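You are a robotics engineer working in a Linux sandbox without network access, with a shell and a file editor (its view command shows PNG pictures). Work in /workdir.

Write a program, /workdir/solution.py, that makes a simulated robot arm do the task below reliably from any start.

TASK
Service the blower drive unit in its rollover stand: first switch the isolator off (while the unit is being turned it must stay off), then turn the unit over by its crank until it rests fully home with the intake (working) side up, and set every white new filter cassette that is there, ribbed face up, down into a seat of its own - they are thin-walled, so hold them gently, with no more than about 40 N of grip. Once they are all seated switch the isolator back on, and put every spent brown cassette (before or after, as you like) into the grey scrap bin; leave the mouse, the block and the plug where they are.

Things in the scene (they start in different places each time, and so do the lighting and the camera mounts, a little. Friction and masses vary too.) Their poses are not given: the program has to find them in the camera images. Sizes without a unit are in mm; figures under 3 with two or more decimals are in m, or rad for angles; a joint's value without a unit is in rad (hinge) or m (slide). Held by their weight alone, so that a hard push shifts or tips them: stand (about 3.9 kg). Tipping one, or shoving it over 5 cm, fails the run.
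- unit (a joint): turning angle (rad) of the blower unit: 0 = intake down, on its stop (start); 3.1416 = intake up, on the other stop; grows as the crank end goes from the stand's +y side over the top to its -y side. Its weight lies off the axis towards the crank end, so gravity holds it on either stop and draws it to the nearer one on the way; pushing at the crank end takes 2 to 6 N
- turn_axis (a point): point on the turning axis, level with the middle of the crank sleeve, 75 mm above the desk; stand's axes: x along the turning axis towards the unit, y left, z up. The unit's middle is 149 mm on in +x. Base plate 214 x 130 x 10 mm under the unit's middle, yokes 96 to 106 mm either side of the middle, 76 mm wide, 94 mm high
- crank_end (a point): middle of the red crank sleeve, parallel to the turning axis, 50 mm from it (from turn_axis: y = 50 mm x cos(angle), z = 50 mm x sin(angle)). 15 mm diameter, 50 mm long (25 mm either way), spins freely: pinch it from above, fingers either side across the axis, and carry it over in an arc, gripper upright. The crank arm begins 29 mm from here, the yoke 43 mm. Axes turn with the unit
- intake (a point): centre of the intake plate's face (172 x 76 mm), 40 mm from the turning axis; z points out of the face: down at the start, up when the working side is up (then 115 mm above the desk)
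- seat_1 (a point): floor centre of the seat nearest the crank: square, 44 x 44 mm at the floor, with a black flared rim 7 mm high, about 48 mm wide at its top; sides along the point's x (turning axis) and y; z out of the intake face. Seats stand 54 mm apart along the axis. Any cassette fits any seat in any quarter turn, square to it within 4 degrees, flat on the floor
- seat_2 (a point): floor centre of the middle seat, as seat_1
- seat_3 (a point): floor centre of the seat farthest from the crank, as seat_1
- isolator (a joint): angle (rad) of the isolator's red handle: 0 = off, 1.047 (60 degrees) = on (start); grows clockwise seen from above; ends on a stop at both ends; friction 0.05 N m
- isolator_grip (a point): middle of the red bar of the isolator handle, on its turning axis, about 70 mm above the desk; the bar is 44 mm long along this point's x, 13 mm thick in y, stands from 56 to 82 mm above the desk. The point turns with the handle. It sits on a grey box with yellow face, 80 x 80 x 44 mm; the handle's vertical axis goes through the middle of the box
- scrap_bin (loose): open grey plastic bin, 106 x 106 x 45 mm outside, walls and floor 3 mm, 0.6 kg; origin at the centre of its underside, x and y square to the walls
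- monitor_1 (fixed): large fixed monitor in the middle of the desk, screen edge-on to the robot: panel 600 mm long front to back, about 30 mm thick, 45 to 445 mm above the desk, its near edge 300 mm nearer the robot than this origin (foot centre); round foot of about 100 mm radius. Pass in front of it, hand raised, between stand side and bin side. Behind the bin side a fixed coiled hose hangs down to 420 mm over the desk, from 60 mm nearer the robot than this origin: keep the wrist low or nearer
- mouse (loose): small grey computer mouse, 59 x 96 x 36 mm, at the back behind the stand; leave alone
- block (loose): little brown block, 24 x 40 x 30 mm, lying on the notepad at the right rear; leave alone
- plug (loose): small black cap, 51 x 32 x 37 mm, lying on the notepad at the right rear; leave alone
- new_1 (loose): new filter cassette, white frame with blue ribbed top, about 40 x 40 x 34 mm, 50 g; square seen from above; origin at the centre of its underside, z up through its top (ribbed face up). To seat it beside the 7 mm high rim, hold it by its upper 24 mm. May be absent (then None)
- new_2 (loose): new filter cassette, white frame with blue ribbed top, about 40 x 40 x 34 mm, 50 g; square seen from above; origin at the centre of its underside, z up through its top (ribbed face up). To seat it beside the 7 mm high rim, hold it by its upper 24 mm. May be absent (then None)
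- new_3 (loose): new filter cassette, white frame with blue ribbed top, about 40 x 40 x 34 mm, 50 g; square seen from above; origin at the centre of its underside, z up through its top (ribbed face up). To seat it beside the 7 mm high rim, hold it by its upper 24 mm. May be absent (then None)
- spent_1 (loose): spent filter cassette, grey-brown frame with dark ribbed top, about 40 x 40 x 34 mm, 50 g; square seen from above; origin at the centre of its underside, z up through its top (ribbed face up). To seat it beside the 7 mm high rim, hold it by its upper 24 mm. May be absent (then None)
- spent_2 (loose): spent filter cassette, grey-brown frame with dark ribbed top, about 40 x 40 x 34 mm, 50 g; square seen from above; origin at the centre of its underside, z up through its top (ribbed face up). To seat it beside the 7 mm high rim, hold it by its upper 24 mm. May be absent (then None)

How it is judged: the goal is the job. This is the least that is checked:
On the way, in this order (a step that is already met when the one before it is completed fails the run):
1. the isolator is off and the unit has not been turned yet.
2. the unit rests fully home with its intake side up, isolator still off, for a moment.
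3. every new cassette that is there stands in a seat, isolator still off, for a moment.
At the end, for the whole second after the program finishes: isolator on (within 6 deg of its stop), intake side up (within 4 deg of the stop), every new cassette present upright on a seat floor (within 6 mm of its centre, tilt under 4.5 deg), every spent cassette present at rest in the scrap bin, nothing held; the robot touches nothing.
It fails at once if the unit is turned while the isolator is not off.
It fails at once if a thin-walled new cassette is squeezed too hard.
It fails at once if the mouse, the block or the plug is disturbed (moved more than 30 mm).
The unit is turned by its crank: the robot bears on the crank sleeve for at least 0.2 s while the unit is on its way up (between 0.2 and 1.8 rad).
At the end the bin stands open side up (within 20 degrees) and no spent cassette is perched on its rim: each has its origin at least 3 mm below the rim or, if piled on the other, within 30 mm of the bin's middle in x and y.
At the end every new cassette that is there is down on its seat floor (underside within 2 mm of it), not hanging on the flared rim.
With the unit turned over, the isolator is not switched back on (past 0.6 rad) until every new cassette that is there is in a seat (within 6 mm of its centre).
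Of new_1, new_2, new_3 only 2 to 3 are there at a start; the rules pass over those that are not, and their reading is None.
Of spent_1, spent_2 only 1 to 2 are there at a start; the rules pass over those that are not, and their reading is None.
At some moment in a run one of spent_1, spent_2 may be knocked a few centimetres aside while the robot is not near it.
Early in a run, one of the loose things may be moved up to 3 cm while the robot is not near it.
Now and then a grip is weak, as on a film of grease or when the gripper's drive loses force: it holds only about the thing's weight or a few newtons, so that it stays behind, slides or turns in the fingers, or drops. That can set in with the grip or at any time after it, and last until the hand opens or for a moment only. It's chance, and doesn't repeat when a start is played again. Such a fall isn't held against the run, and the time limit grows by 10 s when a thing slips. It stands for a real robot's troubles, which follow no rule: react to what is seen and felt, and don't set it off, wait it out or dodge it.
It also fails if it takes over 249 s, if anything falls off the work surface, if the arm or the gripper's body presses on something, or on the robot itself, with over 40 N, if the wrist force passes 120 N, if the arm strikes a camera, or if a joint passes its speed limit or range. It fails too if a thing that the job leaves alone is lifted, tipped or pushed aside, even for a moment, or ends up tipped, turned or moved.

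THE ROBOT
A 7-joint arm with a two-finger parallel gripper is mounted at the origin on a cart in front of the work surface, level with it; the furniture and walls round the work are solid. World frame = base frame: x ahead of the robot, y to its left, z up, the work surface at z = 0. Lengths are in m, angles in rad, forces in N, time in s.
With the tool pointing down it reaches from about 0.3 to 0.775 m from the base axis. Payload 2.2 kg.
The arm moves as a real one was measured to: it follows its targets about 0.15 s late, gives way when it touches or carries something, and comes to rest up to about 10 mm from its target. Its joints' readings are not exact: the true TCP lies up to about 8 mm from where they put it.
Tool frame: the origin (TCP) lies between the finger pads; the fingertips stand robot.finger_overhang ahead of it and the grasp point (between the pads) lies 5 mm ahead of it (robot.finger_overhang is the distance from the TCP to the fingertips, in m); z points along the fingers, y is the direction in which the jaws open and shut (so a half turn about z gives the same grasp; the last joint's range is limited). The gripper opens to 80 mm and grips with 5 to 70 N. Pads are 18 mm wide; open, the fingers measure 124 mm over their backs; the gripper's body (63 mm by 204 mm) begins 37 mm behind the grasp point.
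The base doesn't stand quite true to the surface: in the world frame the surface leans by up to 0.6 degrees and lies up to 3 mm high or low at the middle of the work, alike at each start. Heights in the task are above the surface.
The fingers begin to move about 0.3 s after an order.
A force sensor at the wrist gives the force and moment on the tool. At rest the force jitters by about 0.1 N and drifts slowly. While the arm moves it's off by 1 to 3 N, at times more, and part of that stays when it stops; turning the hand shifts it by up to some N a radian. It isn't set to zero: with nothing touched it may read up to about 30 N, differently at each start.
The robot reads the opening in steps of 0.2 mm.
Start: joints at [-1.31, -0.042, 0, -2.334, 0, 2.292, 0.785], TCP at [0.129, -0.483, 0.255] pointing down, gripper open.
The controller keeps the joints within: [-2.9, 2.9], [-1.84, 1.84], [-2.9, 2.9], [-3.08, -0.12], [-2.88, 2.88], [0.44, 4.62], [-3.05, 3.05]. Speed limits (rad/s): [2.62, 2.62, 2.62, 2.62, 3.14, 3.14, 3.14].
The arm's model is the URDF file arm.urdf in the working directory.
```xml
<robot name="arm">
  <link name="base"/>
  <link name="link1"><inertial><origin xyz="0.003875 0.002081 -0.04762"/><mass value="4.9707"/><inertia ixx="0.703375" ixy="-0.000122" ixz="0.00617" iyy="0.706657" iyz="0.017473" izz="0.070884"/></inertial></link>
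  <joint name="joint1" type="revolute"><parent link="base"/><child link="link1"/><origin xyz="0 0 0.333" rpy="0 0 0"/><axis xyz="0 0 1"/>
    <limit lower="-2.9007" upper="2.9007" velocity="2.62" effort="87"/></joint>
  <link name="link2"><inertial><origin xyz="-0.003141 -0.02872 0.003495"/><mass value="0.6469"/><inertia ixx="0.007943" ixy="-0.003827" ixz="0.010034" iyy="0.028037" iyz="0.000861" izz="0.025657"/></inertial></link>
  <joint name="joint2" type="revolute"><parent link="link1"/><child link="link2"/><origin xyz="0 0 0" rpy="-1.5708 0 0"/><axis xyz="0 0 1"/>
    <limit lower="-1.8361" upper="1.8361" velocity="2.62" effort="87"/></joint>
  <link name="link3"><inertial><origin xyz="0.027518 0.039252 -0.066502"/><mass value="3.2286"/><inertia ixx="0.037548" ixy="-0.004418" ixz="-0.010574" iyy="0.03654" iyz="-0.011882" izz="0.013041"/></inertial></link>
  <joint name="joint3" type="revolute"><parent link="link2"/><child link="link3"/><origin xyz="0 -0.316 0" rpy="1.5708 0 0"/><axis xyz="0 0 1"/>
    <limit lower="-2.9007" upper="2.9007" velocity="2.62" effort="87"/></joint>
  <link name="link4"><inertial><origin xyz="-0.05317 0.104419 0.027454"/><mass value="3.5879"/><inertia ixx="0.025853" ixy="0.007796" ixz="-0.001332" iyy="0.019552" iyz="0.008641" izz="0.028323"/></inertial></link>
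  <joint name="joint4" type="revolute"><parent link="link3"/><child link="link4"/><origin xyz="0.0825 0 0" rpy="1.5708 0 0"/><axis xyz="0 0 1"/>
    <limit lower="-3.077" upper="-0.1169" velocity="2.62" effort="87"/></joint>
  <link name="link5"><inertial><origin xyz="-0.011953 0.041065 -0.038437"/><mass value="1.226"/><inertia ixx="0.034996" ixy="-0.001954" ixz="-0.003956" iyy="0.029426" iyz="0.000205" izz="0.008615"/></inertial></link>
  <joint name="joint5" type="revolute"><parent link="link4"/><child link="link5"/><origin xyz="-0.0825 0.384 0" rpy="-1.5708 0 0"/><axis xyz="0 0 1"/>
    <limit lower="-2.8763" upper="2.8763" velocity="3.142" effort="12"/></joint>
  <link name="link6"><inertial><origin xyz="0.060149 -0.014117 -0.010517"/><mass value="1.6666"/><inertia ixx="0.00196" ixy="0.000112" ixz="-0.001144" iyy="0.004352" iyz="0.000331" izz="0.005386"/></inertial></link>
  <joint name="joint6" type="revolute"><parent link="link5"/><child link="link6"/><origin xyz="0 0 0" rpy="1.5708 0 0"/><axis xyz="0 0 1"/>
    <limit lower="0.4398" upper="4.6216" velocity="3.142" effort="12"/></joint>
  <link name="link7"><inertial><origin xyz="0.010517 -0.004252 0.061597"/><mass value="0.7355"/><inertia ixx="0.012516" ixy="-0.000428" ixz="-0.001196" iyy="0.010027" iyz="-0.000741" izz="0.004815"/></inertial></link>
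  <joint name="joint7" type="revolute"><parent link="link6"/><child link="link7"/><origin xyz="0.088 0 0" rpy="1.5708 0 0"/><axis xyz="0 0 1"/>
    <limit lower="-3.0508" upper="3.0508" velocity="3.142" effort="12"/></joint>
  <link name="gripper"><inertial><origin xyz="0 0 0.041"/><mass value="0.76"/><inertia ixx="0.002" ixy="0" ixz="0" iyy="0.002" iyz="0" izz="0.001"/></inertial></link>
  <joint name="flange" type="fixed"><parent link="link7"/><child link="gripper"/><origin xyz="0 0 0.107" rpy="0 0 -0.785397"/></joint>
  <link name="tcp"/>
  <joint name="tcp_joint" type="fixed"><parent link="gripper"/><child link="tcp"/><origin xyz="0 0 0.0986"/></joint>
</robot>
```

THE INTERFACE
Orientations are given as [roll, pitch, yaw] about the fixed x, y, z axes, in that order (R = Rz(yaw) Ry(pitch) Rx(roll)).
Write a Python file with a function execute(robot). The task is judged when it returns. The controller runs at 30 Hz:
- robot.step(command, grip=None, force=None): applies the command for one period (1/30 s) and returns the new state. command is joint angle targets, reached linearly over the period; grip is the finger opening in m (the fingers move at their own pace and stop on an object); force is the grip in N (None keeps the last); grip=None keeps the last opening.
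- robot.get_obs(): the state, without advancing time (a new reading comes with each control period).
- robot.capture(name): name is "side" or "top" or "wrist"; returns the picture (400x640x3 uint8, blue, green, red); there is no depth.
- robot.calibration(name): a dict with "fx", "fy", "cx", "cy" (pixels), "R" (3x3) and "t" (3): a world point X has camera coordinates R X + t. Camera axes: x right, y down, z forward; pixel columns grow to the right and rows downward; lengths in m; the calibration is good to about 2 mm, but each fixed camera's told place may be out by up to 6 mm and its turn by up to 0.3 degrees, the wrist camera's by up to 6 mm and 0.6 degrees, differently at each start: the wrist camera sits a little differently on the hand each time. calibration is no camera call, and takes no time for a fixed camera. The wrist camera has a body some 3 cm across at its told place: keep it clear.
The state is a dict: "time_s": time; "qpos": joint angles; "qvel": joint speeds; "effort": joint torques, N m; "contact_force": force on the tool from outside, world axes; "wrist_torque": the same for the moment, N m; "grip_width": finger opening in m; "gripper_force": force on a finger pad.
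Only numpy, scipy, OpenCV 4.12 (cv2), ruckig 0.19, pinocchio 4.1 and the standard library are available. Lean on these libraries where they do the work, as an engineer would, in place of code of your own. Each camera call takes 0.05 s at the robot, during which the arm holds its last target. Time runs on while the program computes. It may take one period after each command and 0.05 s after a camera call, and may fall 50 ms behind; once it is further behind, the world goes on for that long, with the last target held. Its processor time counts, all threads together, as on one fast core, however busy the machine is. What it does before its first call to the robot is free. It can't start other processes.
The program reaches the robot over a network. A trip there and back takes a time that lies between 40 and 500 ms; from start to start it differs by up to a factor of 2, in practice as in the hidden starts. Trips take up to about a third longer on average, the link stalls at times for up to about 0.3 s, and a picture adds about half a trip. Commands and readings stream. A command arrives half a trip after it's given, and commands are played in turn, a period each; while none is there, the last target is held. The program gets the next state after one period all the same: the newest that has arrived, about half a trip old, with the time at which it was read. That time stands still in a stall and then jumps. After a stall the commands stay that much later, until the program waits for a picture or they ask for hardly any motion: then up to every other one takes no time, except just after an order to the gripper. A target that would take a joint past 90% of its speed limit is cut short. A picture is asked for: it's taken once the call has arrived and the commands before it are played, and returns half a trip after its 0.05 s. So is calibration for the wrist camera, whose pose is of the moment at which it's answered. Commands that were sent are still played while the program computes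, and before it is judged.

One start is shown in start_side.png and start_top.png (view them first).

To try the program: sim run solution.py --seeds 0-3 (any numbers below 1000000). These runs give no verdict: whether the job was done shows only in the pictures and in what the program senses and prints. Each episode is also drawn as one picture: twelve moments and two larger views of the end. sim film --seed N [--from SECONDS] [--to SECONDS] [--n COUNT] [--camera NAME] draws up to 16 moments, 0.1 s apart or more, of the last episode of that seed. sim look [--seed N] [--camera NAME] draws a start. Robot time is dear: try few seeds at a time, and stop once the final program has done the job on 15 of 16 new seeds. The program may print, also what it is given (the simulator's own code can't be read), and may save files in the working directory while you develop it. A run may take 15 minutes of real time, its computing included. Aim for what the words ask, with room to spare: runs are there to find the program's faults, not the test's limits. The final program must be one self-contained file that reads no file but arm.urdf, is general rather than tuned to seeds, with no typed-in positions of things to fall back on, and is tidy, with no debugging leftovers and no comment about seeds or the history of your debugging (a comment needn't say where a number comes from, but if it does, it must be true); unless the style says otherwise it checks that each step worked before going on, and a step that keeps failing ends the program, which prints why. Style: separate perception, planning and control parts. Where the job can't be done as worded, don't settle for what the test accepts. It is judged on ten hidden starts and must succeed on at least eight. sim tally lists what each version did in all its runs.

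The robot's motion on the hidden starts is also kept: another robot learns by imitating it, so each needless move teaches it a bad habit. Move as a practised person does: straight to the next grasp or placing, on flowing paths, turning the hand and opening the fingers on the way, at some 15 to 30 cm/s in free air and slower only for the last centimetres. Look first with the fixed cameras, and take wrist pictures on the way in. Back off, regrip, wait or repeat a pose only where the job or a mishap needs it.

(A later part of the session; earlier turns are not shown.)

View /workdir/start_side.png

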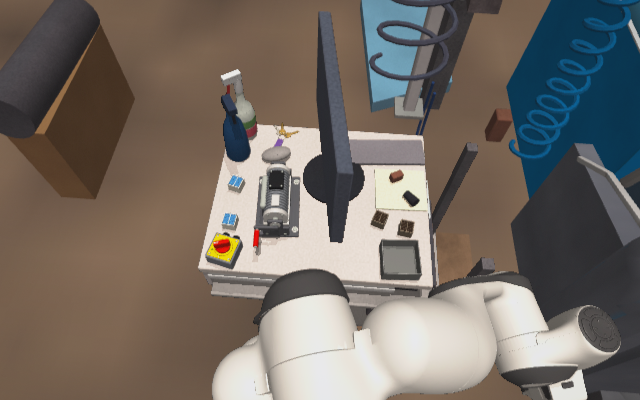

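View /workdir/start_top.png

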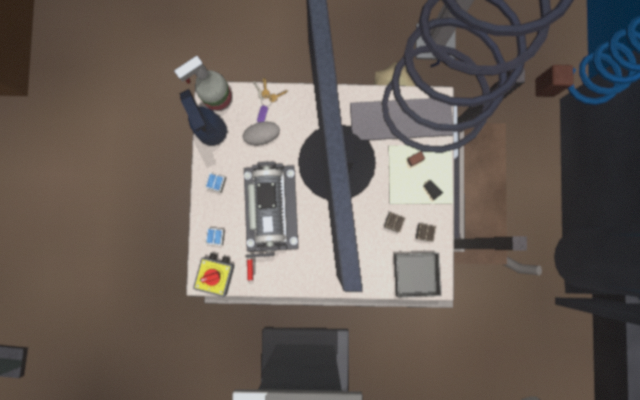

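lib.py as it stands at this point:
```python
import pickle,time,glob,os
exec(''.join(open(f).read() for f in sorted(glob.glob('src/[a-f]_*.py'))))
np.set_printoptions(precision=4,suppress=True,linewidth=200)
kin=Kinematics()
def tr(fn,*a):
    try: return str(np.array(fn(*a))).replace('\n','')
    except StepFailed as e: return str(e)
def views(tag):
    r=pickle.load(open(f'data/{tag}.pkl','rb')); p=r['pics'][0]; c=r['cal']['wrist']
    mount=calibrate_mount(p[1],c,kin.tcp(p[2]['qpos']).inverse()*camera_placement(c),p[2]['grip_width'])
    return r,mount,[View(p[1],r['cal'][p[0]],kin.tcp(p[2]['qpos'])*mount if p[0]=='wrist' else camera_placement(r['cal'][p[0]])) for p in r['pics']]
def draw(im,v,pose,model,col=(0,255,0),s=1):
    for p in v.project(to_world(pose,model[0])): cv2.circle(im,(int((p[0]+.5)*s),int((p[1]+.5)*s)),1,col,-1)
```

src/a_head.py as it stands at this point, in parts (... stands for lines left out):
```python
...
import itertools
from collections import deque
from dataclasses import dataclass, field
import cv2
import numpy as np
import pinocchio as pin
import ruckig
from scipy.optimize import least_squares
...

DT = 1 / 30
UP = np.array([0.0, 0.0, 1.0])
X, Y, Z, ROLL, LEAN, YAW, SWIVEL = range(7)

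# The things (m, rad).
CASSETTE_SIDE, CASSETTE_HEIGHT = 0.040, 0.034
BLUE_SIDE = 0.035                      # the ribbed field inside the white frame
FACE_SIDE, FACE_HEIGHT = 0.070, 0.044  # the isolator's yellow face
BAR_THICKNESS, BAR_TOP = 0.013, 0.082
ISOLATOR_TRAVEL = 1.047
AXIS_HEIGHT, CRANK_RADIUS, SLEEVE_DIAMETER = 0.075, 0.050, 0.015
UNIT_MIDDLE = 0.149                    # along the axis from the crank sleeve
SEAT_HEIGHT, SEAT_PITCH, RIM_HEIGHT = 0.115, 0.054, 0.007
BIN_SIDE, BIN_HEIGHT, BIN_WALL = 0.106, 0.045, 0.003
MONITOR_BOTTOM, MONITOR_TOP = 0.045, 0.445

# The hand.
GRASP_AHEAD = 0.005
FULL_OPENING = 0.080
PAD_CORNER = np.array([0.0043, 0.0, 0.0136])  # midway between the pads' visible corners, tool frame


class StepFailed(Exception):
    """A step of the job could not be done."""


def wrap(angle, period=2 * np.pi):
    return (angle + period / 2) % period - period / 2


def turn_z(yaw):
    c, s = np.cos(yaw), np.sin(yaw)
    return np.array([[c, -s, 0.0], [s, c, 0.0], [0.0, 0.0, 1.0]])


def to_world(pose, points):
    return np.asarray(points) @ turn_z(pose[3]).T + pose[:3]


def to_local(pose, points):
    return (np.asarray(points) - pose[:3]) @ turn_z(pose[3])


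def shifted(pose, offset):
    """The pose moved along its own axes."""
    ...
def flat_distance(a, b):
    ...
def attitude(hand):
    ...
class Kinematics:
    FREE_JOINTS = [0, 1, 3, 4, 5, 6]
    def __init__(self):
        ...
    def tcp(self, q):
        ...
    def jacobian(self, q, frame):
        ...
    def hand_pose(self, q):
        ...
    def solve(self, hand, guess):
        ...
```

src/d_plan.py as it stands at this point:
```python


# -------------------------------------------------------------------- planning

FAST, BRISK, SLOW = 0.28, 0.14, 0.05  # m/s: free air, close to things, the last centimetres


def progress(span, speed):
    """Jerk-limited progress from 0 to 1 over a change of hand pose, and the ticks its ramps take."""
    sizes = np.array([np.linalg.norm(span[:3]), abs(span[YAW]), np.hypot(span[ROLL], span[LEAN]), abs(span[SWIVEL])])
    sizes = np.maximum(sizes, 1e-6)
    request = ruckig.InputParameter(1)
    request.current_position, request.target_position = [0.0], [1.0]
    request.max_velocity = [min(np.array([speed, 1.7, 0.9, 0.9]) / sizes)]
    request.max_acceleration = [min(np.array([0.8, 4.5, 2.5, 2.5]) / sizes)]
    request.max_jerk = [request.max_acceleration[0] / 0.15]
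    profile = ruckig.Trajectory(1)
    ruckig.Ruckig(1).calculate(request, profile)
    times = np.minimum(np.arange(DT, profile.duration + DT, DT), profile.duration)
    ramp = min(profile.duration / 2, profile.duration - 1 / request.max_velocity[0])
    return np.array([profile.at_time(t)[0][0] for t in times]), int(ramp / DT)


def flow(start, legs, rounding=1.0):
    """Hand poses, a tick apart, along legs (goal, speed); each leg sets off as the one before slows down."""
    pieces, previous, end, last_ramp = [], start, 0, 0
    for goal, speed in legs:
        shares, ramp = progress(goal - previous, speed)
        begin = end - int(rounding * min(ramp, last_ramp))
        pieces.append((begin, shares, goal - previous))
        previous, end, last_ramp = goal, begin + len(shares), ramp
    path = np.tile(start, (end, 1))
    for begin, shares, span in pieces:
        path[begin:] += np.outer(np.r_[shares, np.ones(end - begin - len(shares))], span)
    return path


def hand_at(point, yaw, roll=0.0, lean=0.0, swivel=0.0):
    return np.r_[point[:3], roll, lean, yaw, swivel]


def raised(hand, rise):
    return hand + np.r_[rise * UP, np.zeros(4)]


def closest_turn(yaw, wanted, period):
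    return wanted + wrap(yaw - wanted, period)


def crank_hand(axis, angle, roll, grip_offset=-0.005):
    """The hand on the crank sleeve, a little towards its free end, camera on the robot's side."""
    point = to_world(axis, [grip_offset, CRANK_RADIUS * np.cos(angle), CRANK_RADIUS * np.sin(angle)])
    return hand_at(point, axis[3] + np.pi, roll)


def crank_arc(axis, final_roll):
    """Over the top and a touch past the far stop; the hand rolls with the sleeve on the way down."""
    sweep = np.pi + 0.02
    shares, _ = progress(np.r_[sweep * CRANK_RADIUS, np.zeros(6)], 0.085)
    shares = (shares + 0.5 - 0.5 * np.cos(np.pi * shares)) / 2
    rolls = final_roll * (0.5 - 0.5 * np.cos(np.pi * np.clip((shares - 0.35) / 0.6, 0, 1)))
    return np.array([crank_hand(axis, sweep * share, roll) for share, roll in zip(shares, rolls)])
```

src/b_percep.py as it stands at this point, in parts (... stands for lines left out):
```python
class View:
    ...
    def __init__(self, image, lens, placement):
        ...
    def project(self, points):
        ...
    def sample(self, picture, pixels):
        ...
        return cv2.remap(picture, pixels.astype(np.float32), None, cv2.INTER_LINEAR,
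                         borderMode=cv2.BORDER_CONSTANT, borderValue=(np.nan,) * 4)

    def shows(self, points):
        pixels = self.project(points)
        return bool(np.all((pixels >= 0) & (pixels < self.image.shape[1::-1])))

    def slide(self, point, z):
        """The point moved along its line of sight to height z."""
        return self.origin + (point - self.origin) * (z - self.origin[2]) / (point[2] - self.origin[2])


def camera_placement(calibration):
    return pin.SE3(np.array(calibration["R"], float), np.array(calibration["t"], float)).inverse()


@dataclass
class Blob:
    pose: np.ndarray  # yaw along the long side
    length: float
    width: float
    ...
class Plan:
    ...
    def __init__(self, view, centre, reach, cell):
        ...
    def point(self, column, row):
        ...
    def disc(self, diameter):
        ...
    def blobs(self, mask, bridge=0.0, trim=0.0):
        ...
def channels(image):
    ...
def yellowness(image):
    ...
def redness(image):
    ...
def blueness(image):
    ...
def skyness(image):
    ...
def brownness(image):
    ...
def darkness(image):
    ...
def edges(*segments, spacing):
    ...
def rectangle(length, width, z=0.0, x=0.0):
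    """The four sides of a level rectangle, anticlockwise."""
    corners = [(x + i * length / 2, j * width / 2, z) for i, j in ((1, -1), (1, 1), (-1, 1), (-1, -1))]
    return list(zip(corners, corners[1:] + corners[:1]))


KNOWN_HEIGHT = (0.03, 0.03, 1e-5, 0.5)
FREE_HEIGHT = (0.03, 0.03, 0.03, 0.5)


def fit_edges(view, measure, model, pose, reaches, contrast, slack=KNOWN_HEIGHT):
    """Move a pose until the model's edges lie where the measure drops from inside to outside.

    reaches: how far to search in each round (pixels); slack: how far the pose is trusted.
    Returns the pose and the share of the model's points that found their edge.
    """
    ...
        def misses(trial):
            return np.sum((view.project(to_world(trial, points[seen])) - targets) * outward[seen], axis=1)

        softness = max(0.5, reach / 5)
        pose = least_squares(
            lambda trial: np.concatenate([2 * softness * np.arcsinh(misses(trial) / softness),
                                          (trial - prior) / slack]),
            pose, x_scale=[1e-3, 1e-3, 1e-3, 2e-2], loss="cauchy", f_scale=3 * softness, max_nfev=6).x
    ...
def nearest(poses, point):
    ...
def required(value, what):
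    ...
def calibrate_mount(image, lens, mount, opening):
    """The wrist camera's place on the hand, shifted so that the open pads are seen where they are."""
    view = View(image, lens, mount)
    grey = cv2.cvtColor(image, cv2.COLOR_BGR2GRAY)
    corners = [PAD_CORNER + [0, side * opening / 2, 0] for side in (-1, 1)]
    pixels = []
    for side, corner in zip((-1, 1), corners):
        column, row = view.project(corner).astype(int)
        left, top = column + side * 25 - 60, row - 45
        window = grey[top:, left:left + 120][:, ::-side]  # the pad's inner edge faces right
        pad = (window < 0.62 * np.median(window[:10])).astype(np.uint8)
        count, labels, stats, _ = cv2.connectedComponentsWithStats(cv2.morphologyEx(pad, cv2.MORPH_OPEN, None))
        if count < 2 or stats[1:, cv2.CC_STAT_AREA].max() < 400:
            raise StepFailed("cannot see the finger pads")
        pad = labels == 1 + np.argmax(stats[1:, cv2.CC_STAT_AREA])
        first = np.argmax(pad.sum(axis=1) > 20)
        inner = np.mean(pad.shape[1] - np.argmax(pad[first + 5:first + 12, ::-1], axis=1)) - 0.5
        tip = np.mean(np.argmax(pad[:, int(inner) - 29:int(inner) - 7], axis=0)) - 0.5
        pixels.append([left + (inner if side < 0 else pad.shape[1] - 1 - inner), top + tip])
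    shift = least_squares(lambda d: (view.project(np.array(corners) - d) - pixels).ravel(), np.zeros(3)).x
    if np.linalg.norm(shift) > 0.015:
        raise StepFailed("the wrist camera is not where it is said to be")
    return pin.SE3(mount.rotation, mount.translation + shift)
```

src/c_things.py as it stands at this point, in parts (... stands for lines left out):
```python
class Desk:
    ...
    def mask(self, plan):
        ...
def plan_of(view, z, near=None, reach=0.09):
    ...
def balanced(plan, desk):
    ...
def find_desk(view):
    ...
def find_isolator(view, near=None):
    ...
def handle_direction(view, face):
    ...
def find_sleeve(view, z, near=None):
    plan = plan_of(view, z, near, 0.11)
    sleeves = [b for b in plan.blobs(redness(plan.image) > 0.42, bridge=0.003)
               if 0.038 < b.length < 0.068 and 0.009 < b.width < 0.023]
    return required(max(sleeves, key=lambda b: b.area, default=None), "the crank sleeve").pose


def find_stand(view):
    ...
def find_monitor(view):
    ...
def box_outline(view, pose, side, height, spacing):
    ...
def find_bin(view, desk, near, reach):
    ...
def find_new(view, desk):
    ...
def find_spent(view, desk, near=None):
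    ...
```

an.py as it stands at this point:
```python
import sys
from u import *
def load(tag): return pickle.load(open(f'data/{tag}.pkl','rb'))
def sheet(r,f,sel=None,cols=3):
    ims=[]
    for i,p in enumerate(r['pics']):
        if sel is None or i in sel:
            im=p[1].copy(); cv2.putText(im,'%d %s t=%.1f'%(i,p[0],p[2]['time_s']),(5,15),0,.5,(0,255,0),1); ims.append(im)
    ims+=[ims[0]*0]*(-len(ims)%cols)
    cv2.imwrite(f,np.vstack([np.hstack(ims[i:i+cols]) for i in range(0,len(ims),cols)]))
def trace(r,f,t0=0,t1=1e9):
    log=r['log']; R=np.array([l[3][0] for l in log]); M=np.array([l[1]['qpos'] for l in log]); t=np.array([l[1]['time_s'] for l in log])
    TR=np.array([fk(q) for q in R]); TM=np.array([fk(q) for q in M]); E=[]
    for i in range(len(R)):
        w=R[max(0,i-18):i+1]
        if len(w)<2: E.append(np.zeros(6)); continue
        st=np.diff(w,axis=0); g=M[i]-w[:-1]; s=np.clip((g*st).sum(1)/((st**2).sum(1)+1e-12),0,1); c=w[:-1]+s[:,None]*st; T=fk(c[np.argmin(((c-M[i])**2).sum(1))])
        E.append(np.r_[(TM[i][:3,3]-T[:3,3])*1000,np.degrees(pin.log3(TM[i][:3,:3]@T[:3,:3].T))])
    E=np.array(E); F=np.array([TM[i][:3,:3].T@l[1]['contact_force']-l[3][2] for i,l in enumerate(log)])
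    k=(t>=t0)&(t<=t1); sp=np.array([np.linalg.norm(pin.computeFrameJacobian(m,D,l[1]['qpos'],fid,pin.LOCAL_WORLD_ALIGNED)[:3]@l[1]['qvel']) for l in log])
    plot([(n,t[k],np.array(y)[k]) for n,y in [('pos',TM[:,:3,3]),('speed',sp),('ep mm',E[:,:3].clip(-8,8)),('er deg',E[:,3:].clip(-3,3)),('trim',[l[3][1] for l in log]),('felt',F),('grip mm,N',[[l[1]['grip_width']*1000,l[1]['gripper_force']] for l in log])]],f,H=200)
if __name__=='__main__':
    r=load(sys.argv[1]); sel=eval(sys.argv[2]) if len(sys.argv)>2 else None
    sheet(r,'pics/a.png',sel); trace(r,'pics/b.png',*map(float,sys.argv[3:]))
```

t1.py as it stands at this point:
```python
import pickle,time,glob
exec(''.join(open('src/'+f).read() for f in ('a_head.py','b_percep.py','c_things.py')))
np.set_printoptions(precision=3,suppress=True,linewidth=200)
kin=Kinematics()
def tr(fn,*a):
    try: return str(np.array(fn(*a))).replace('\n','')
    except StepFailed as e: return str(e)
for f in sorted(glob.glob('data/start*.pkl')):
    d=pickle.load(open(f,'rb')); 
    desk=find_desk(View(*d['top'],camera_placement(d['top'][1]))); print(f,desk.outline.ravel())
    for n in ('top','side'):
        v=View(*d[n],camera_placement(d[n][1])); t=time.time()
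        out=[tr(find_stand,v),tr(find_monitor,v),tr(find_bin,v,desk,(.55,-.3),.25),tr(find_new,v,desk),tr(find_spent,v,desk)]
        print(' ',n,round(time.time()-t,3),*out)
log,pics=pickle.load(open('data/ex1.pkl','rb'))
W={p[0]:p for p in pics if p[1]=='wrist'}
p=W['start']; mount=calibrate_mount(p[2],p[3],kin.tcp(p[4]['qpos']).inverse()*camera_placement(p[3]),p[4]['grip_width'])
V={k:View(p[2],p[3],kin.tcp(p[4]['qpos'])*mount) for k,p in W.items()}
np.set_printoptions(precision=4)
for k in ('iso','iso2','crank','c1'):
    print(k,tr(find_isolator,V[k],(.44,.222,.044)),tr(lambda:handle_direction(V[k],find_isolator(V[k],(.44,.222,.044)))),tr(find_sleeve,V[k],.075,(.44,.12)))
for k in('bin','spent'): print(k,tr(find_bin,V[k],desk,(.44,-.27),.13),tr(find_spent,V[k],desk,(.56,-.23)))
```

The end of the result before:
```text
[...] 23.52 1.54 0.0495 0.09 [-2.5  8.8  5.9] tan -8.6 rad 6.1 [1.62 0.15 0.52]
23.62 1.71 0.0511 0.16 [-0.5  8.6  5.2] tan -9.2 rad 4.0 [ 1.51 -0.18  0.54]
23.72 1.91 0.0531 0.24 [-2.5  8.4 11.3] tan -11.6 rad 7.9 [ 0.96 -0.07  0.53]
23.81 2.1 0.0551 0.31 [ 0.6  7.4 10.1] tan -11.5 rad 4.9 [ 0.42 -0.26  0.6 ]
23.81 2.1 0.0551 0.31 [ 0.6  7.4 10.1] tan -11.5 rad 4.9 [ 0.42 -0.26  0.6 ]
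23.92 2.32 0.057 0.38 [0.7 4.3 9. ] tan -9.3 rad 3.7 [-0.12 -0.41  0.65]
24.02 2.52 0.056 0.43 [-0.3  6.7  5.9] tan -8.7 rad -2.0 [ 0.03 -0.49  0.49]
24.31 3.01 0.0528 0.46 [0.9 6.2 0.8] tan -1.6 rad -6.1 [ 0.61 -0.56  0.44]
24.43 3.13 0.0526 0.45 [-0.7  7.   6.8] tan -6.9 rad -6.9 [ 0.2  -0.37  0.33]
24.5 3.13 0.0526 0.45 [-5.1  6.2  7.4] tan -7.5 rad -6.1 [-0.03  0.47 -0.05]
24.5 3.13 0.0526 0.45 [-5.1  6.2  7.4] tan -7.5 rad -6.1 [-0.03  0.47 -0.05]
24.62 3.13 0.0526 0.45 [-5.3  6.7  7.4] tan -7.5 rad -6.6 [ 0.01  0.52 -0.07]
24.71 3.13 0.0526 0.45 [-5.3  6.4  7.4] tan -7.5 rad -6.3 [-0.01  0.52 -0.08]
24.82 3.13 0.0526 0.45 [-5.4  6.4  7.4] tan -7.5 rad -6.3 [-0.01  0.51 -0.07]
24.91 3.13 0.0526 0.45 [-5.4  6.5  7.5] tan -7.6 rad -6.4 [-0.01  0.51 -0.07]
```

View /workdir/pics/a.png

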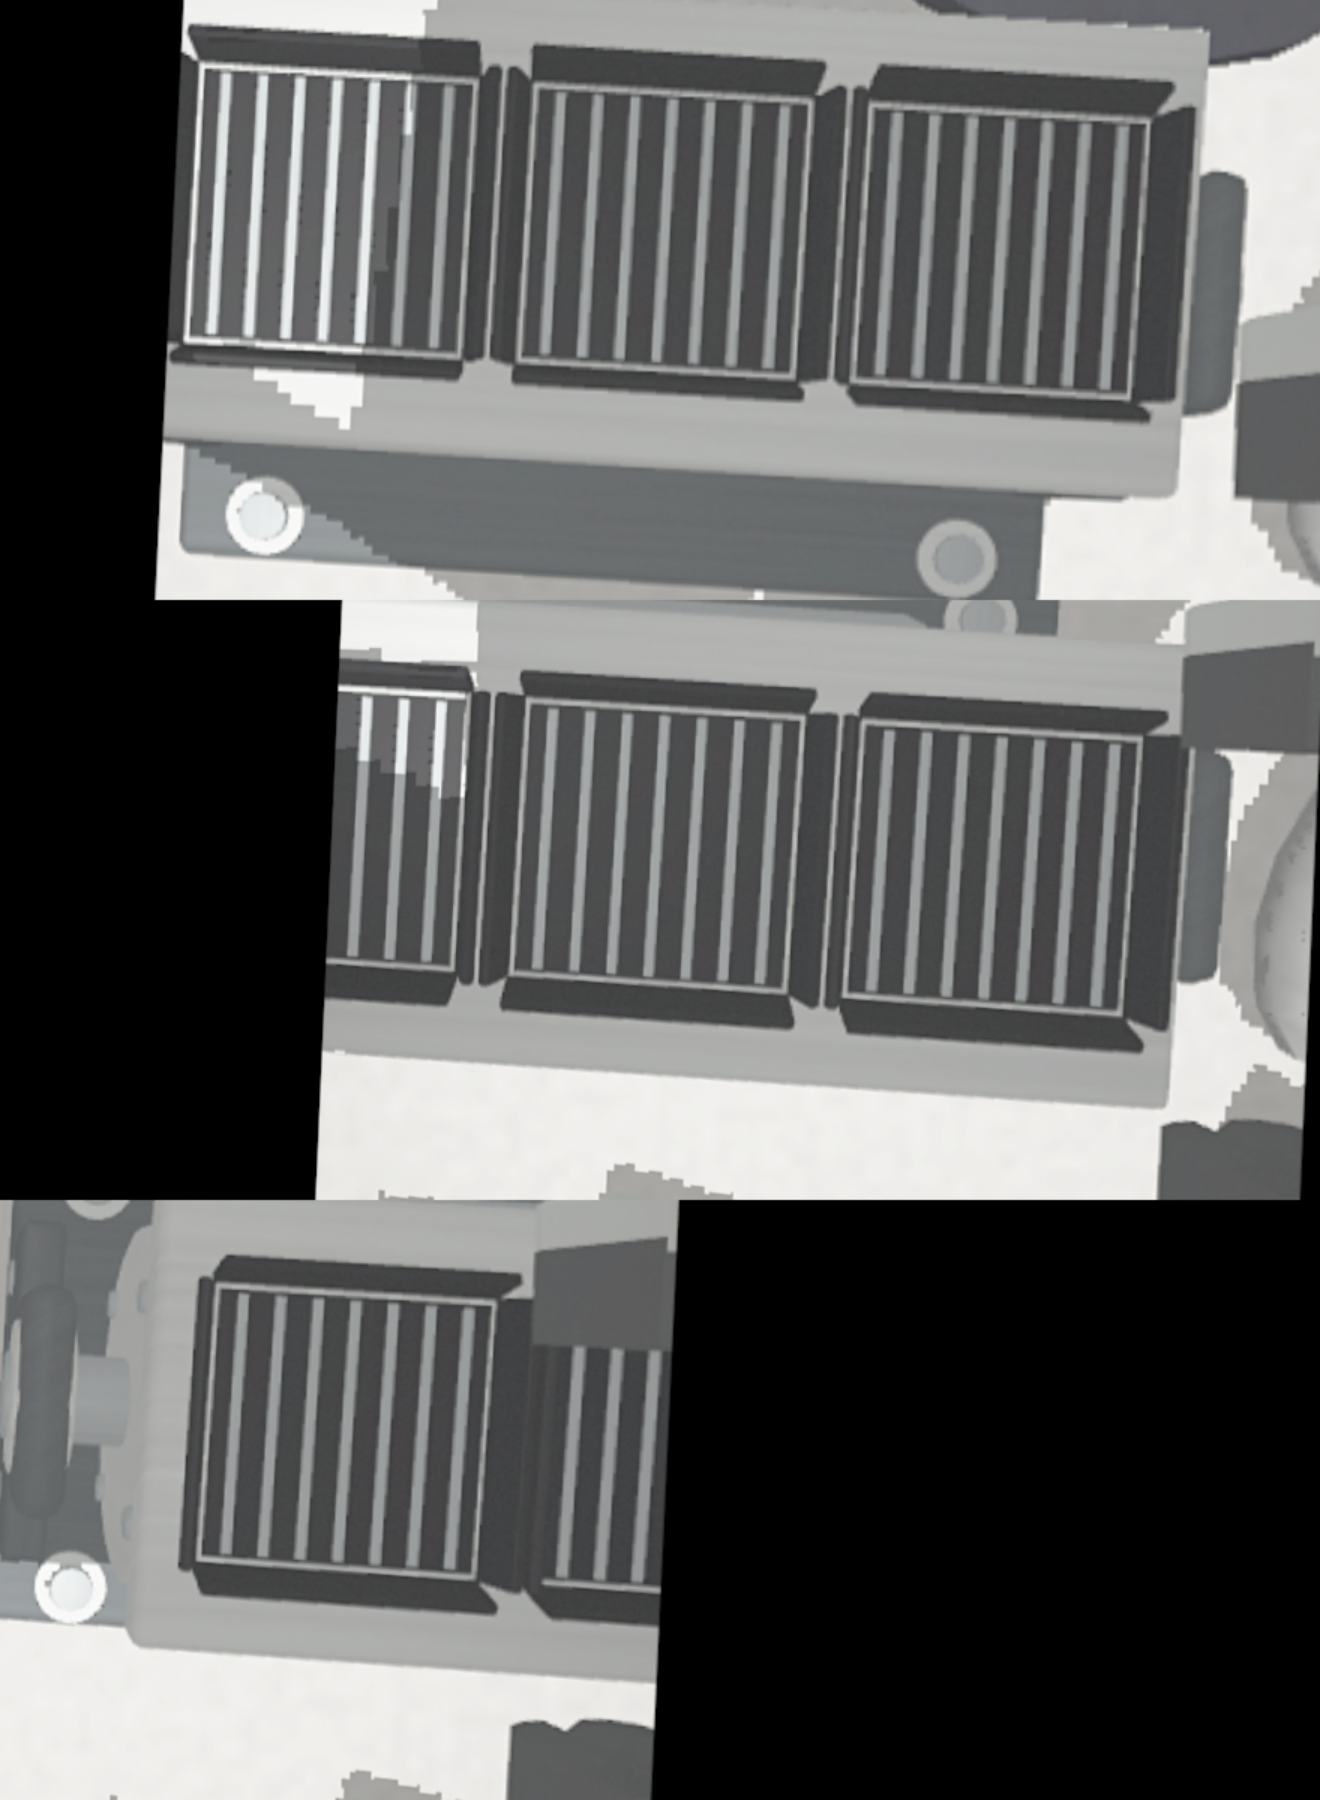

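```bash
cd /workdir; python - <<'E'
s=open('src/a_head.py').read()
s=s.replace("FACE_SIDE, FACE_HEIGHT = 0.070, 0.044","FACE_SIDE, FACE_HEIGHT = 0.071, 0.045")
s=s.replace("[0.0043, 0.0, 0.0136]","[0.0055, 0.0, 0.013]")
s=s.replace('''def to_world(pose, points):
    return np.asarray(points) @ turn_z(pose[3]).T + pose[:3]
''','''def to_world(pose, points):
    """A pose may carry two more entries: tilts about its own x and y."""
    rotation = turn_z(pose[3]) if len(pose) == 4 else pin.rpy.rpyToMatrix(pose[4], pose[5], pose[3])
    return np.asarray(points) @ rotation.T + pose[:3]
''')
s=s.replace('''def turn_z(''','''def closest_turn(yaw, wanted, period):
    """yaw, give or take whole periods, as close as it gets to wanted."""
    return wanted + wrap(yaw - wanted, period)


def turn_z(''')
open('src/a_head.py','w').write(s)
s=open('src/d_plan.py').read()
s=s.replace('''def closest_turn(yaw, wanted, period):
    return wanted + wrap(yaw - wanted, period)


''','')
open('src/d_plan.py','w').write(s)
s=open('src/b_percep.py').read()
s=s.replace("x_scale=[1e-3, 1e-3, 1e-3, 2e-2]","x_scale=[1e-3, 1e-3, 1e-3, 2e-2, 5e-2, 5e-2][:len(pose)]")
s=s.replace("FREE_HEIGHT = (0.03, 0.03, 0.03, 0.5)\n","FREE_HEIGHT = (0.03, 0.03, 0.03, 0.5)\nFREE_TILT = FREE_HEIGHT + (0.3, 0.3)\n")
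a=s.index("    shift = least_squares(lambda d"); 
s=s[:a]+'''
    def corrected(change):
        return pin.SE3(mount.rotation @ turn_z(change[3]), mount.translation + change[:3])

    change = least_squares(lambda c: (View(image, lens, corrected(c)).project(np.array(corners)) - pixels).ravel(),
                           np.zeros(4)).x
    if np.linalg.norm(change[:3]) > 0.015 or abs(change[3]) > 0.04:
        raise StepFailed("the wrist camera is not where it is said to be")
    return corrected(change)
'''
s=s.replace('''    def slide(self, point, z):
        """The point moved along its line of sight to height z."""
        return self.origin + (point - self.origin) * (z - self.origin[2]) / (point[2] - self.origin[2])
''','''    def slide(self, point, z):
        """The point moved along its line of sight to height z."""
        return self.origin + (point - self.origin) * (z - self.origin[2]) / (point[2] - self.origin[2])

    def lift(self, pixels, z):
        """The points at height z that are seen at the pixels (n, 2)."""
        rays = np.c_[pixels, np.ones(len(pixels))] @ (self.rotation @ np.linalg.inv(self.matrix)).T
        return self.origin + rays * (z - self.origin[2]) / rays[:, 2:]
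''')
open('src/b_percep.py','w').write(s)
s=open('src/c_things.py').read()
s+='''

def find_bystanders(view, desk, known):
    """Dark or coloured things on the desk that are none of the known ones."""
    plan = plan_of(view, 0.03)
    image = balanced(plan, desk)
    marked = ((cv2.cvtColor(image, cv2.COLOR_BGR2GRAY) < 80) | (redness(image) > 0.28)) & desk.mask(plan)
    return [b for b in plan.blobs(marked, trim=0.016)
            if b.length < 0.2 and all(flat_distance(b.pose, point) > radius for point, radius in known)]


def seat_centres(seats):
    """The three floor centres, nearest the crank first; `seats` is the pose of the middle one."""
    return [shifted(seats, [i * SEAT_PITCH, 0, 0]) for i in (-1, 0, 1)]


def grille(indices):
    """The dark slots in the floors of some seats, as rectangles (length, width, x)."""
    borders = np.r_[-0.022, np.repeat(np.arange(-3, 4) * 0.006, 2) + np.tile([-0.00075, 0.00075], 7), 0.022]
    return [(high - low, 0.044, (i - 1) * SEAT_PITCH + (low + high) / 2)
            for i in indices for low, high in borders.reshape(-1, 2)]


def find_seats(view, expected, empty, search):
    """Fits the grilles of the empty seats. Returns the middle seat's pose with its tilts."""
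    dark = darkness(view.image)
    lines = cv2.morphologyEx(-dark, cv2.MORPH_TOPHAT, np.ones((7, 7), np.uint8))
    slots = grille(empty)
    bars = edges(*[side for i in empty for side in rectangle(0.045, 0.045, 0, (i - 1) * SEAT_PITCH)],
                 *[[((i - 1) * SEAT_PITCH + k * 0.006, y, 0) for y in (-0.021, 0.021)]
                   for i in empty for k in range(-3, 4)], spacing=0.007)[0]
    steps = np.arange(-search, search + 1e-6, 0.0006)
    shifts = np.array(list(itertools.product(steps, steps, [0.0])))
    best = (-1.0, None)
    for rise in np.arange(-search, search + 1e-6, 0.002) * 0.7:
        start = np.r_[view.slide(expected[:3], expected[2] + rise), expected[3]]
        pixels = view.project(to_world(start, bars) + shifts[:, None])
        scores = np.nan_to_num(view.sample(lines, pixels)).clip(0, 0.6).mean(axis=1)
        if scores.max() > best[0]:
            best = (scores.max(), start + np.r_[shifts[np.argmax(scores)], 0])
    sides = [side for length, width, x in slots for side in rectangle(length, width, 0, x)]
    points, directions = edges(*sides, spacing=0.008)
    pose, _ = fit_edges(view, dark, (points, directions), best[1], (2.5, 1.5), 0.2, FREE_HEIGHT)
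    pose, support = fit_edges(view, dark, (points, directions), np.r_[pose, 0, 0], (1.5,), 0.2,
                              FREE_HEIGHT + (0.05, 0.01))
    return required(pose if support * len(empty) > 0.25 else None, "the seats")


BLUE_FIELD = edges(*rectangle(BLUE_SIDE, BLUE_SIDE, CASSETTE_HEIGHT), spacing=0.0025)


def find_tops(view):
    """New cassettes whose ribbed faces show in full in a close view: poses with tilts."""
    blue = skyness(view.image)
    mask = cv2.morphologyEx(np.uint8((blue > 0.13) & (view.image[..., 0] > 60)), cv2.MORPH_CLOSE,
                            np.ones((11, 11), np.uint8))
    tops = []
    for outline in cv2.findContours(mask, cv2.RETR_EXTERNAL, cv2.CHAIN_APPROX_SIMPLE)[0]:
        if cv2.contourArea(outline) < 1000:
            continue
        z = view.origin[2] - 0.2
        centre, sides, angle = cv2.minAreaRect(np.float32(view.lift(outline[:, 0], z)[:, :2]))
        if min(sides) < 0.75 * max(sides):
            continue
        top = view.slide(np.r_[centre, z], view.origin[2] - 0.2 * BLUE_SIDE / np.mean(sides))
        pose, support = fit_edges(view, blue, BLUE_FIELD, np.r_[top - CASSETTE_HEIGHT * UP, np.radians(angle), 0, 0],
                                  (6, 2), 0.08, FREE_TILT)
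        if support > 0.65:
            tops.append(pose)
    return tops


def find_held(view, expected):
    """The cassette in the fingers, of whose ribbed face only the camera's end shows."""
    half, back = BLUE_SIDE / 2, BLUE_SIDE / 2 - 0.013
    corners = [(back, -half), (half, -half), (half, half), (back, half)]
    corners = [(x, y, CASSETTE_HEIGHT) for x, y in corners]
    pose, support = fit_edges(view, skyness(view.image), edges(*zip(corners, corners[1:]), spacing=0.001),
                              expected, (45, 15, 4, 2), 0.08, (0.02, 0.02, 0.02, 0.2))
    return required(pose if support > 0.55 else None, "the cassette in the fingers")


def crank_angle(view, axis):
    """How far the unit is turned, from where its sleeve is seen."""
    angles = np.linspace(0, np.pi, 64)
    places = to_world(axis, CRANK_RADIUS * np.c_[0 * angles, np.cos(angles), np.sin(angles)])
    level = axis[2] + CRANK_RADIUS / 2
    seen = find_sleeve(view, level, axis)
    return angles[np.argmin([abs(to_local(axis, view.slide(place, level))[1] - to_local(axis, seen[:3])[1])
                             for place in places])]
'''
s=s.replace("if 0.038 < b.length < 0.068 and 0.009 < b.width < 0.023]","if 0.036 < b.length < 0.072 and 0.009 < b.width < 0.023]")
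open('src/c_things.py','w').write(s)
E
cat > t2.py <<'E'
from lib import *
r,mount,V=views('ex2_0')
for i in range(3,10): print(i,tr(find_isolator,V[i],(.44,.222,.05)))
for i in (5,6,7,8,9,15): print(i,tr(find_sleeve,V[i],.083,(.45,.08)),tr(crank_angle,V[i],np.array([.452,.071,.083,.045])))
ims=[]
for i in (10,13,14,15):
    t=time.time(); s=find_seats(V[i],np.array([.598,.081,.122,.045]),[0,1,2],.006); t1=time.time(); T=find_tops(V[i]); t2=time.time()
    print(i,s,round(t1-t,3),round(t2-t1,3)); print(np.array(T))
    im=cv2.resize(V[i].image,None,fx=1.5,fy=1.5)
    draw(im,V[i],s,edges(*[side for l,w,x in grille([0,1,2]) for side in rectangle(l,w,0,x)],spacing=.008),s=1.5)
    for p in T: draw(im,V[i],p,BLUE_FIELD,(0,0,255),1.5)
    ims.append(im)
cv2.imwrite('pics/a.png',np.vstack([np.hstack(ims[:2]),np.hstack(ims[2:])]))
for f in sorted(glob.glob('data/start*.pkl')):
    d=pickle.load(open(f,'rb')); v=View(*d['top'],camera_placement(d['top'][1])); desk=find_desk(v)
    print([(b.pose[:2].round(3).tolist(),round(b.length,3),round(b.width,3)) for b in find_bystanders(v,desk,[])])
E
python t2.py
```

View /workdir/pics/a.png

```text
3 [0.4438 0.2209 0.0533 0.1307]
4 [ 0.4426  0.2213  0.0526 -1.4428]
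5 [ 0.443   0.2227  0.0525 -1.4398]
6 [ 0.4448  0.2217  0.0508 -1.4427]
7 [0.4451 0.2187 0.0518 0.127 ]
8 [0.4453 0.2202 0.0522 0.132 ]
9 [0.4448 0.2204 0.0513 0.1326]
5 [0.4446 0.1219 0.083  0.0435] 0.0
6 [0.4468 0.1212 0.083  0.0416] 0.0
7 [0.4489 0.1184 0.083  0.0476] 0.049866550056980846
8 [0.4494 0.1198 0.083  0.04  ] 0.049866550056980846
9 [0.4487 0.1204 0.083  0.0425] 0.049866550056980846
15 [0.4521 0.0139 0.083  0.0476] 2.94212645336187
10 [ 0.5982  0.0768  0.126   0.056  -0.0127 -0.0064] 0.064 0.03
[[ 0.6771  0.2142  0.001   0.148  -0.0215 -0.013 ]
 [ 0.6051  0.2056  0.0006  0.2949 -0.0227  0.0011]
 [ 0.5401  0.2143 -0.002   0.1335 -0.0046 -0.0037]]
13 [ 0.5979  0.0769  0.1268  0.0549 -0.0145 -0.0097] 0.064 0.028
[[ 0.6778  0.214   0.0019  0.1493 -0.0216 -0.0292]
 [ 0.6053  0.2059  0.0007  0.296  -0.0104 -0.0145]
 [ 0.5402  0.2129  0.0006  0.1336 -0.0236 -0.0097]]
14 [ 0.5981  0.0735  0.1244  0.0569 -0.0307 -0.0062] 0.065 0.028
[[ 0.6758  0.2157  0.0011  0.15   -0.0234 -0.0085]
 [ 0.6042  0.2076  0.0002  0.2976 -0.0171 -0.003 ]
 [ 0.5395  0.2158 -0.0015  0.1327 -0.0085 -0.0134]]
15 [ 0.5981  0.0768  0.1252  0.0631 -0.0095 -0.0095] 0.061 0.022
[[ 0.607   0.2085  0.0013  0.2993 -0.0161 -0.0109]
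 [ 0.5418  0.2156  0.0007  0.1401 -0.0104 -0.0012]]
[([0.441, 0.226], 0.042, 0.04), ([0.828, 0.234], 0.13, 0.102), ([0.624, 0.085], 0.062, 0.052), ([0.9, -0.039], 0.067, 0.021), ([0.734, -0.142], 0.177, 0.075), ([0.921, -0.231], 0.024, 0.024), ([0.569, -0.229], 0.033, 0.018), ([0.86, -0.258], 0.018, 0.017), ([0.92, -0.299], 0.028, 0.022), ([0.659, -0.326], 0.04, 0.023), ([0.885, -0.347], 0.08, 0.022)]
[([0.421, 0.231], 0.044, 0.04), ([0.817, 0.241], 0.128, 0.096), ([0.498, 0.102], 0.018, 0.017), ([0.622, 0.096], 0.067, 0.051), ([0.712, -0.022], 0.186, 0.076), ([0.725, -0.133], 0.182, 0.08), ([0.571, -0.207], 0.033, 0.023), ([0.906, -0.217], 0.03, 0.024), ([0.91, -0.276], 0.033, 0.019), ([0.744, -0.284], 0.018, 0.017), ([0.541, -0.296], 0.038, 0.035), ([0.653, -0.318], 0.042, 0.026), ([0.872, -0.327], 0.089, 0.024)]
[([0.425, 0.226], 0.042, 0.04), ([0.839, 0.237], 0.151, 0.097), ([0.796, 0.137], 0.057, 0.05), ([0.858, 0.104], 0.018, 0.017), ([0.627, 0.08], 0.064, 0.062), ([0.504, 0.041], 0.028, 0.022), ([0.598, 0.026], 0.154, 0.031), ([0.72, -0.026], 0.178, 0.074), ([0.735, -0.137], 0.184, 0.084), ([0.92, -0.218], 0.026, 0.022), ([0.573, -0.225], 0.036, 0.033), ([0.922, -0.286], 0.028, 0.022), ([0.662, -0.328], 0.043, 0.025), ([0.883, -0.355], 0.048, 0.021)]
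[([0.436, 0.21], 0.042, 0.041), ([0.827, 0.232], 0.138, 0.094), ([0.631, 0.078], 0.06, 0.05), ([0.715, -0.031], 0.18, 0.078), ([0.73, -0.144], 0.182, 0.083), ([0.911, -0.225], 0.032, 0.024), ([0.917, -0.281], 0.025, 0.018), ([0.658, -0.33], 0.042, 0.025), ([0.876, -0.338], 0.097, 0.025)]
[([0.434, 0.223], 0.042, 0.041), ([0.824, 0.238], 0.14, 0.098), ([0.619, 0.088], 0.06, 0.05), ([0.902, -0.221], 0.027, 0.021), ([0.908, -0.28], 0.027, 0.018), ([0.566, -0.298], 0.018, 0.017), ([0.65, -0.322], 0.04, 0.025), ([0.869, -0.331], 0.093, 0.024)]
[([0.434, 0.232], 0.042, 0.042), ([0.825, 0.236], 0.134, 0.094), ([0.63, 0.078], 0.062, 0.051), ([0.913, -0.22], 0.026, 0.024), ([0.732, -0.282], 0.036, 0.018), ([0.913, -0.295], 0.028, 0.024), ([0.655, -0.324], 0.043, 0.026), ([0.885, -0.341], 0.065, 0.02)]
[([0.423, 0.231], 0.042, 0.042), ([0.828, 0.236], 0.14, 0.094), ([0.629, 0.084], 0.06, 0.046), ([0.894, -0.051], 0.073, 0.045), ([0.833, -0.069], 0.032, 0.024), ([0.719, -0.036], 0.169, 0.088), ([0.733, -0.133], 0.188, 0.098), ([0.913, -0.214], 0.032, 0.025), ([0.918, -0.274], 0.024, 0.02), ([0.889, -0.311], 0.038, 0.02), ([0.659, -0.328], 0.039, 0.023), ([0.877, -0.355], 0.052, 0.022)]
[([0.421, 0.224], 0.042, 0.04), ([0.831, 0.236], 0.144, 0.093), ([0.497, 0.092], 0.028, 0.026), ([0.629, 0.083], 0.064, 0.052), ([0.551, -0.225], 0.021, 0.018), ([0.915, -0.23], 0.029, 0.024), ([0.867, -0.25], 0.058, 0.02), ([0.748, -0.294], 0.03, 0.026), ([0.568, -0.312], 0.042, 0.03), ([0.811, -0.318], 0.035, 0.019), ([0.661, -0.325], 0.042, 0.028), ([0.889, -0.331], 0.117, 0.03)]
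```

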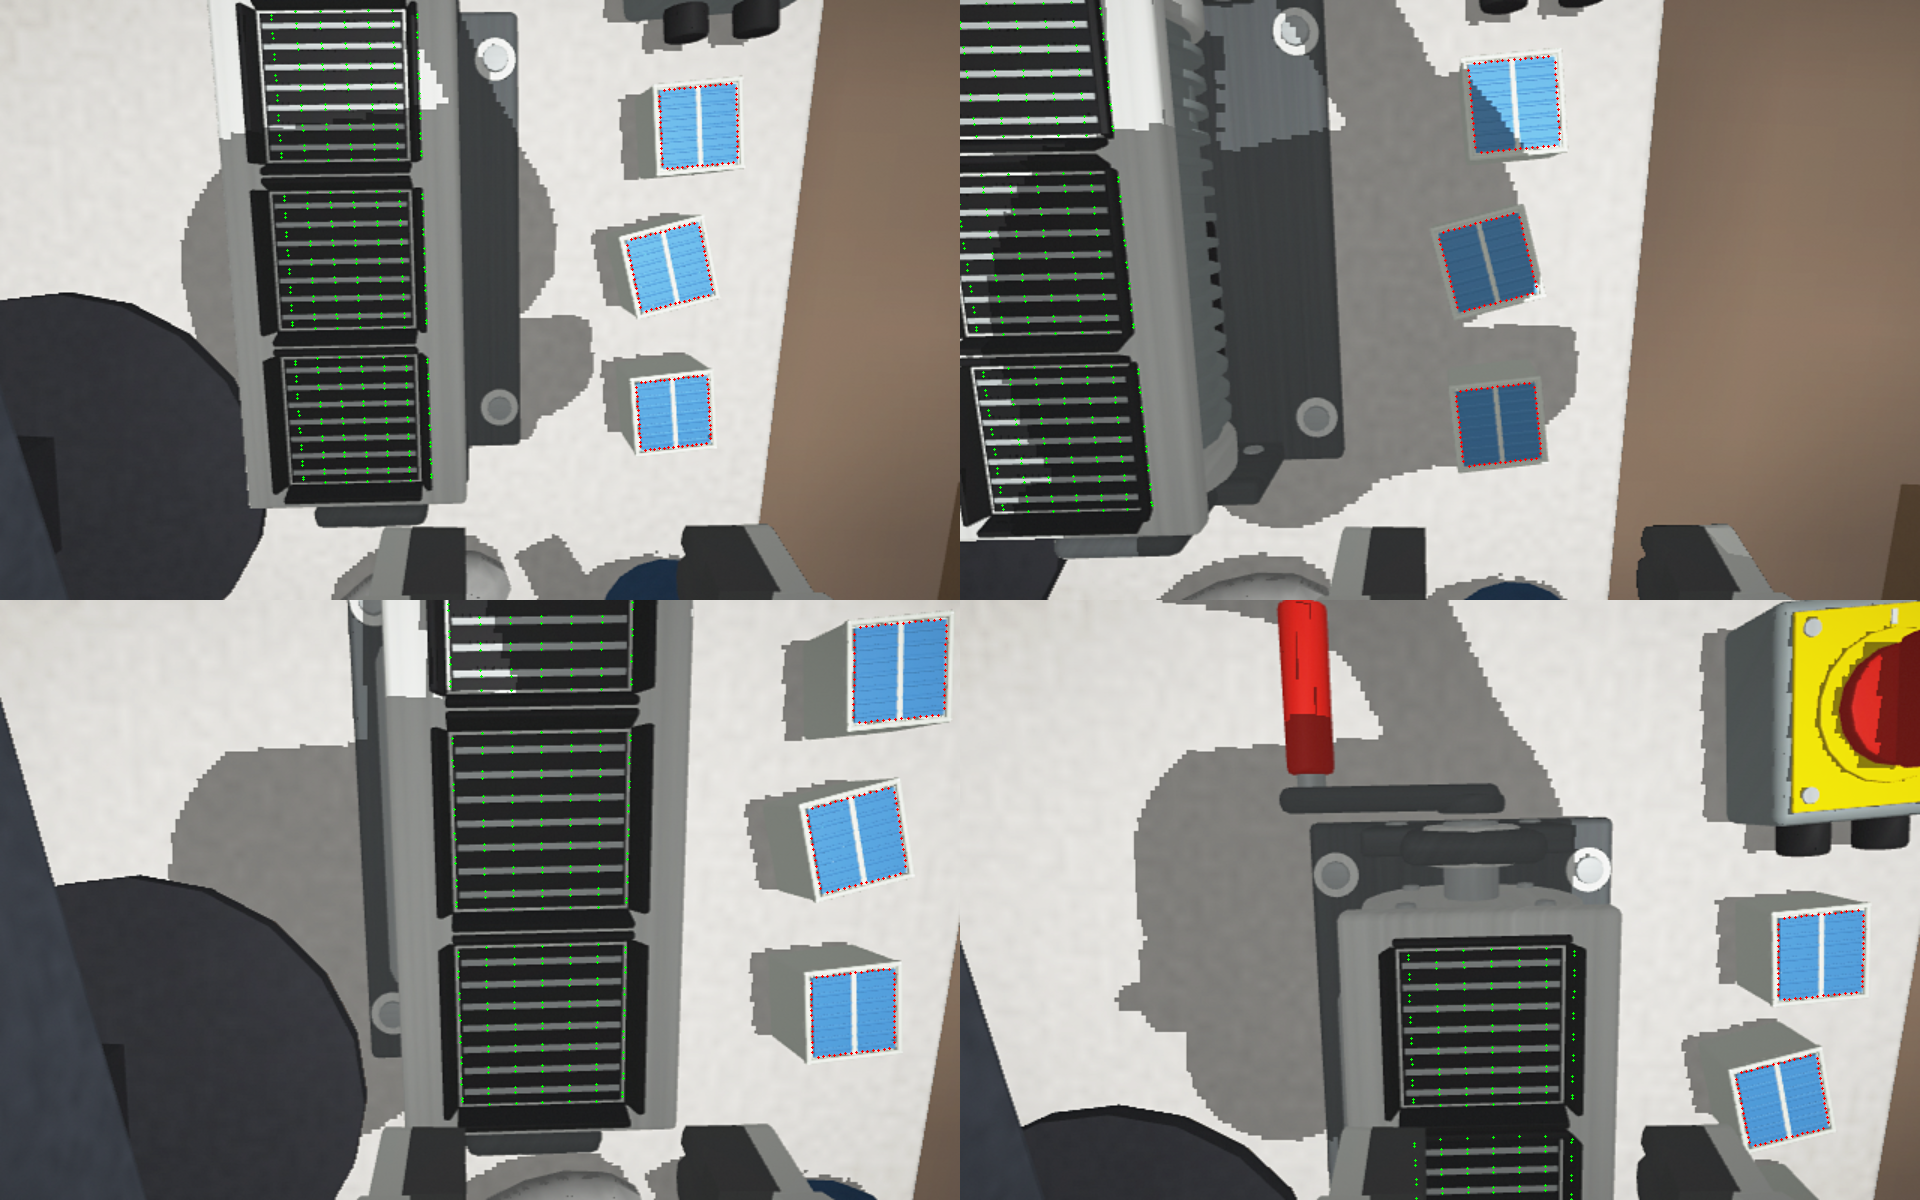

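```bash
cd /workdir; python - <<'E'
s=open('src/a_head.py').read()
s=s.replace("BLUE_SIDE = 0.035 ","BLUE_SIDE = 0.034 ")
open('src/a_head.py','w').write(s)
s=open('src/c_things.py').read()
a=s.index("def grille("); b=s.index("BLUE_FIELD =")
s=s[:a]+'''def find_seats(view, expected, empty):
    """Fits the empty seats: across the axis by their black rims, along it by the bars in their floors.

    Returns the middle seat's pose with its tilts.
    """
    middles = [(i - 1) * SEAT_PITCH for i in empty]
    dark = darkness(view.image)
    solid = cv2.morphologyEx(dark, cv2.MORPH_CLOSE, np.ones((9, 9), np.uint8))
    rims = edges(*[side for x in middles for side in rectangle(0.044, 0.052, RIM_HEIGHT, x)[1::2]], spacing=0.003)
    pose, _ = fit_edges(view, solid, rims, expected, (30, 4), 0.25, (1e-4, 0.03, 0.003, 0.02))

    bars = np.array([(x + k * 0.006, y, 0) for x in middles for k in range(-3, 4) for y in (-0.015, 0, 0.015)]
                    + [(x + end, y, 0) for x in middles for end in (-0.0225, 0.0225) for y in np.arange(-6, 7) * 0.003])
    shifts = np.outer(np.arange(-0.010, 0.010, 0.0004), [1, 0, 0])
    trials = [(rise, np.nan_to_num(view.sample(dark - solid, view.project(
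        to_world(pose, bars + shifts[:, None] + rise * UP)))).clip(-0.6, 0).mean(axis=1))
        for rise in np.arange(-0.004, 0.005, 0.002)]
    rise, scores = min(trials, key=lambda trial: trial[1].min())
    pose = shifted(pose, shifts[np.argmin(scores)] + rise * UP)

    borders = np.r_[-0.022, np.repeat(np.arange(-3, 4) * 0.006, 2) + np.tile([-0.00075, 0.00075], 7), 0.022]
    slots = edges(*[side for x in middles for low, high in borders.reshape(-1, 2)
                    for side in rectangle(high - low, 0.044, 0, x + (low + high) / 2)[::2]], spacing=0.01)
    model = tuple(np.vstack(parts) for parts in zip(rims, slots))
    pose, _ = fit_edges(view, dark, model, np.r_[pose, 0, 0], (3, 1.5), 0.2, FREE_HEIGHT + (0.05, 0.01))
    supports = [fit_edges(view, dark, part, pose, (1.5,), 0.2, (1e-6,) * 6)[1] for part in (rims, slots)]
    return required(pose if min(supports) * len(empty) > 0.25 else None, "the seats")


'''+s[b:]
open('src/c_things.py','w').write(s)
E
cat > t2.py <<'E'
from lib import *
r,mount,V=views('ex2_0')
for i in (10,13,14,15):
  for e in ([.598,.081,.122,.045],[.592,.068,.128,.07]):
    t=time.time(); s=tr(find_seats,V[i],np.array(e),[0,1,2]); t1=time.time(); 
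    print(i,s,round(t1-t,3),tr(find_seats,V[i],np.array(e),[1]))
  print(np.array(find_tops(V[i]))[:,:3].ravel())
E
python t2.py
```

```text
10 [ 0.5984  0.0728  0.1262  0.0558 -0.0724 -0.0083] 0.024 [ 0.5984  0.0728  0.1263  0.0523 -0.0754  0.0025]
10 [ 0.5984  0.0728  0.1262  0.0557 -0.0704 -0.0083] 0.019 [ 0.5984  0.0727  0.1261  0.0519 -0.0902  0.0028]
[0.6738 0.211  0.0101 0.6042 0.2033 0.0087 0.5415 0.2113 0.0068]
13 cannot see the seats 0.014 cannot see the seats
13 [ 0.5979  0.0761  0.1268  0.0567 -0.0213 -0.0123] 0.016 cannot see the seats
[0.6747 0.213  0.0096 0.6046 0.2045 0.0089 0.5411 0.2122 0.0078]
14 [ 0.5981  0.0731  0.125   0.0587  0.0173 -0.0041] 0.025 [0.5981 0.0734 0.1243 0.0583 0.0264 0.    ]
14 [ 0.598   0.0731  0.1249  0.0593  0.0191 -0.006 ] 0.021 [0.598  0.0731 0.1251 0.0594 0.0399 0.0009]
[0.6735 0.2115 0.0078 0.6039 0.2037 0.0068 0.5411 0.2114 0.0055]
15 [ 0.5977  0.0738  0.126   0.0635 -0.0057  0.0035] 0.02 [ 0.585   0.0815  0.0885  0.061  -0.012  -0.0003]
15 [ 0.5973  0.0736  0.1266  0.0595 -0.0083  0.0078] 0.014 [ 0.5812  0.0657  0.1335 -0.0694 -0.2182 -0.0085]
[0.6035 0.2041 0.0085 0.5402 0.2111 0.0078]
```

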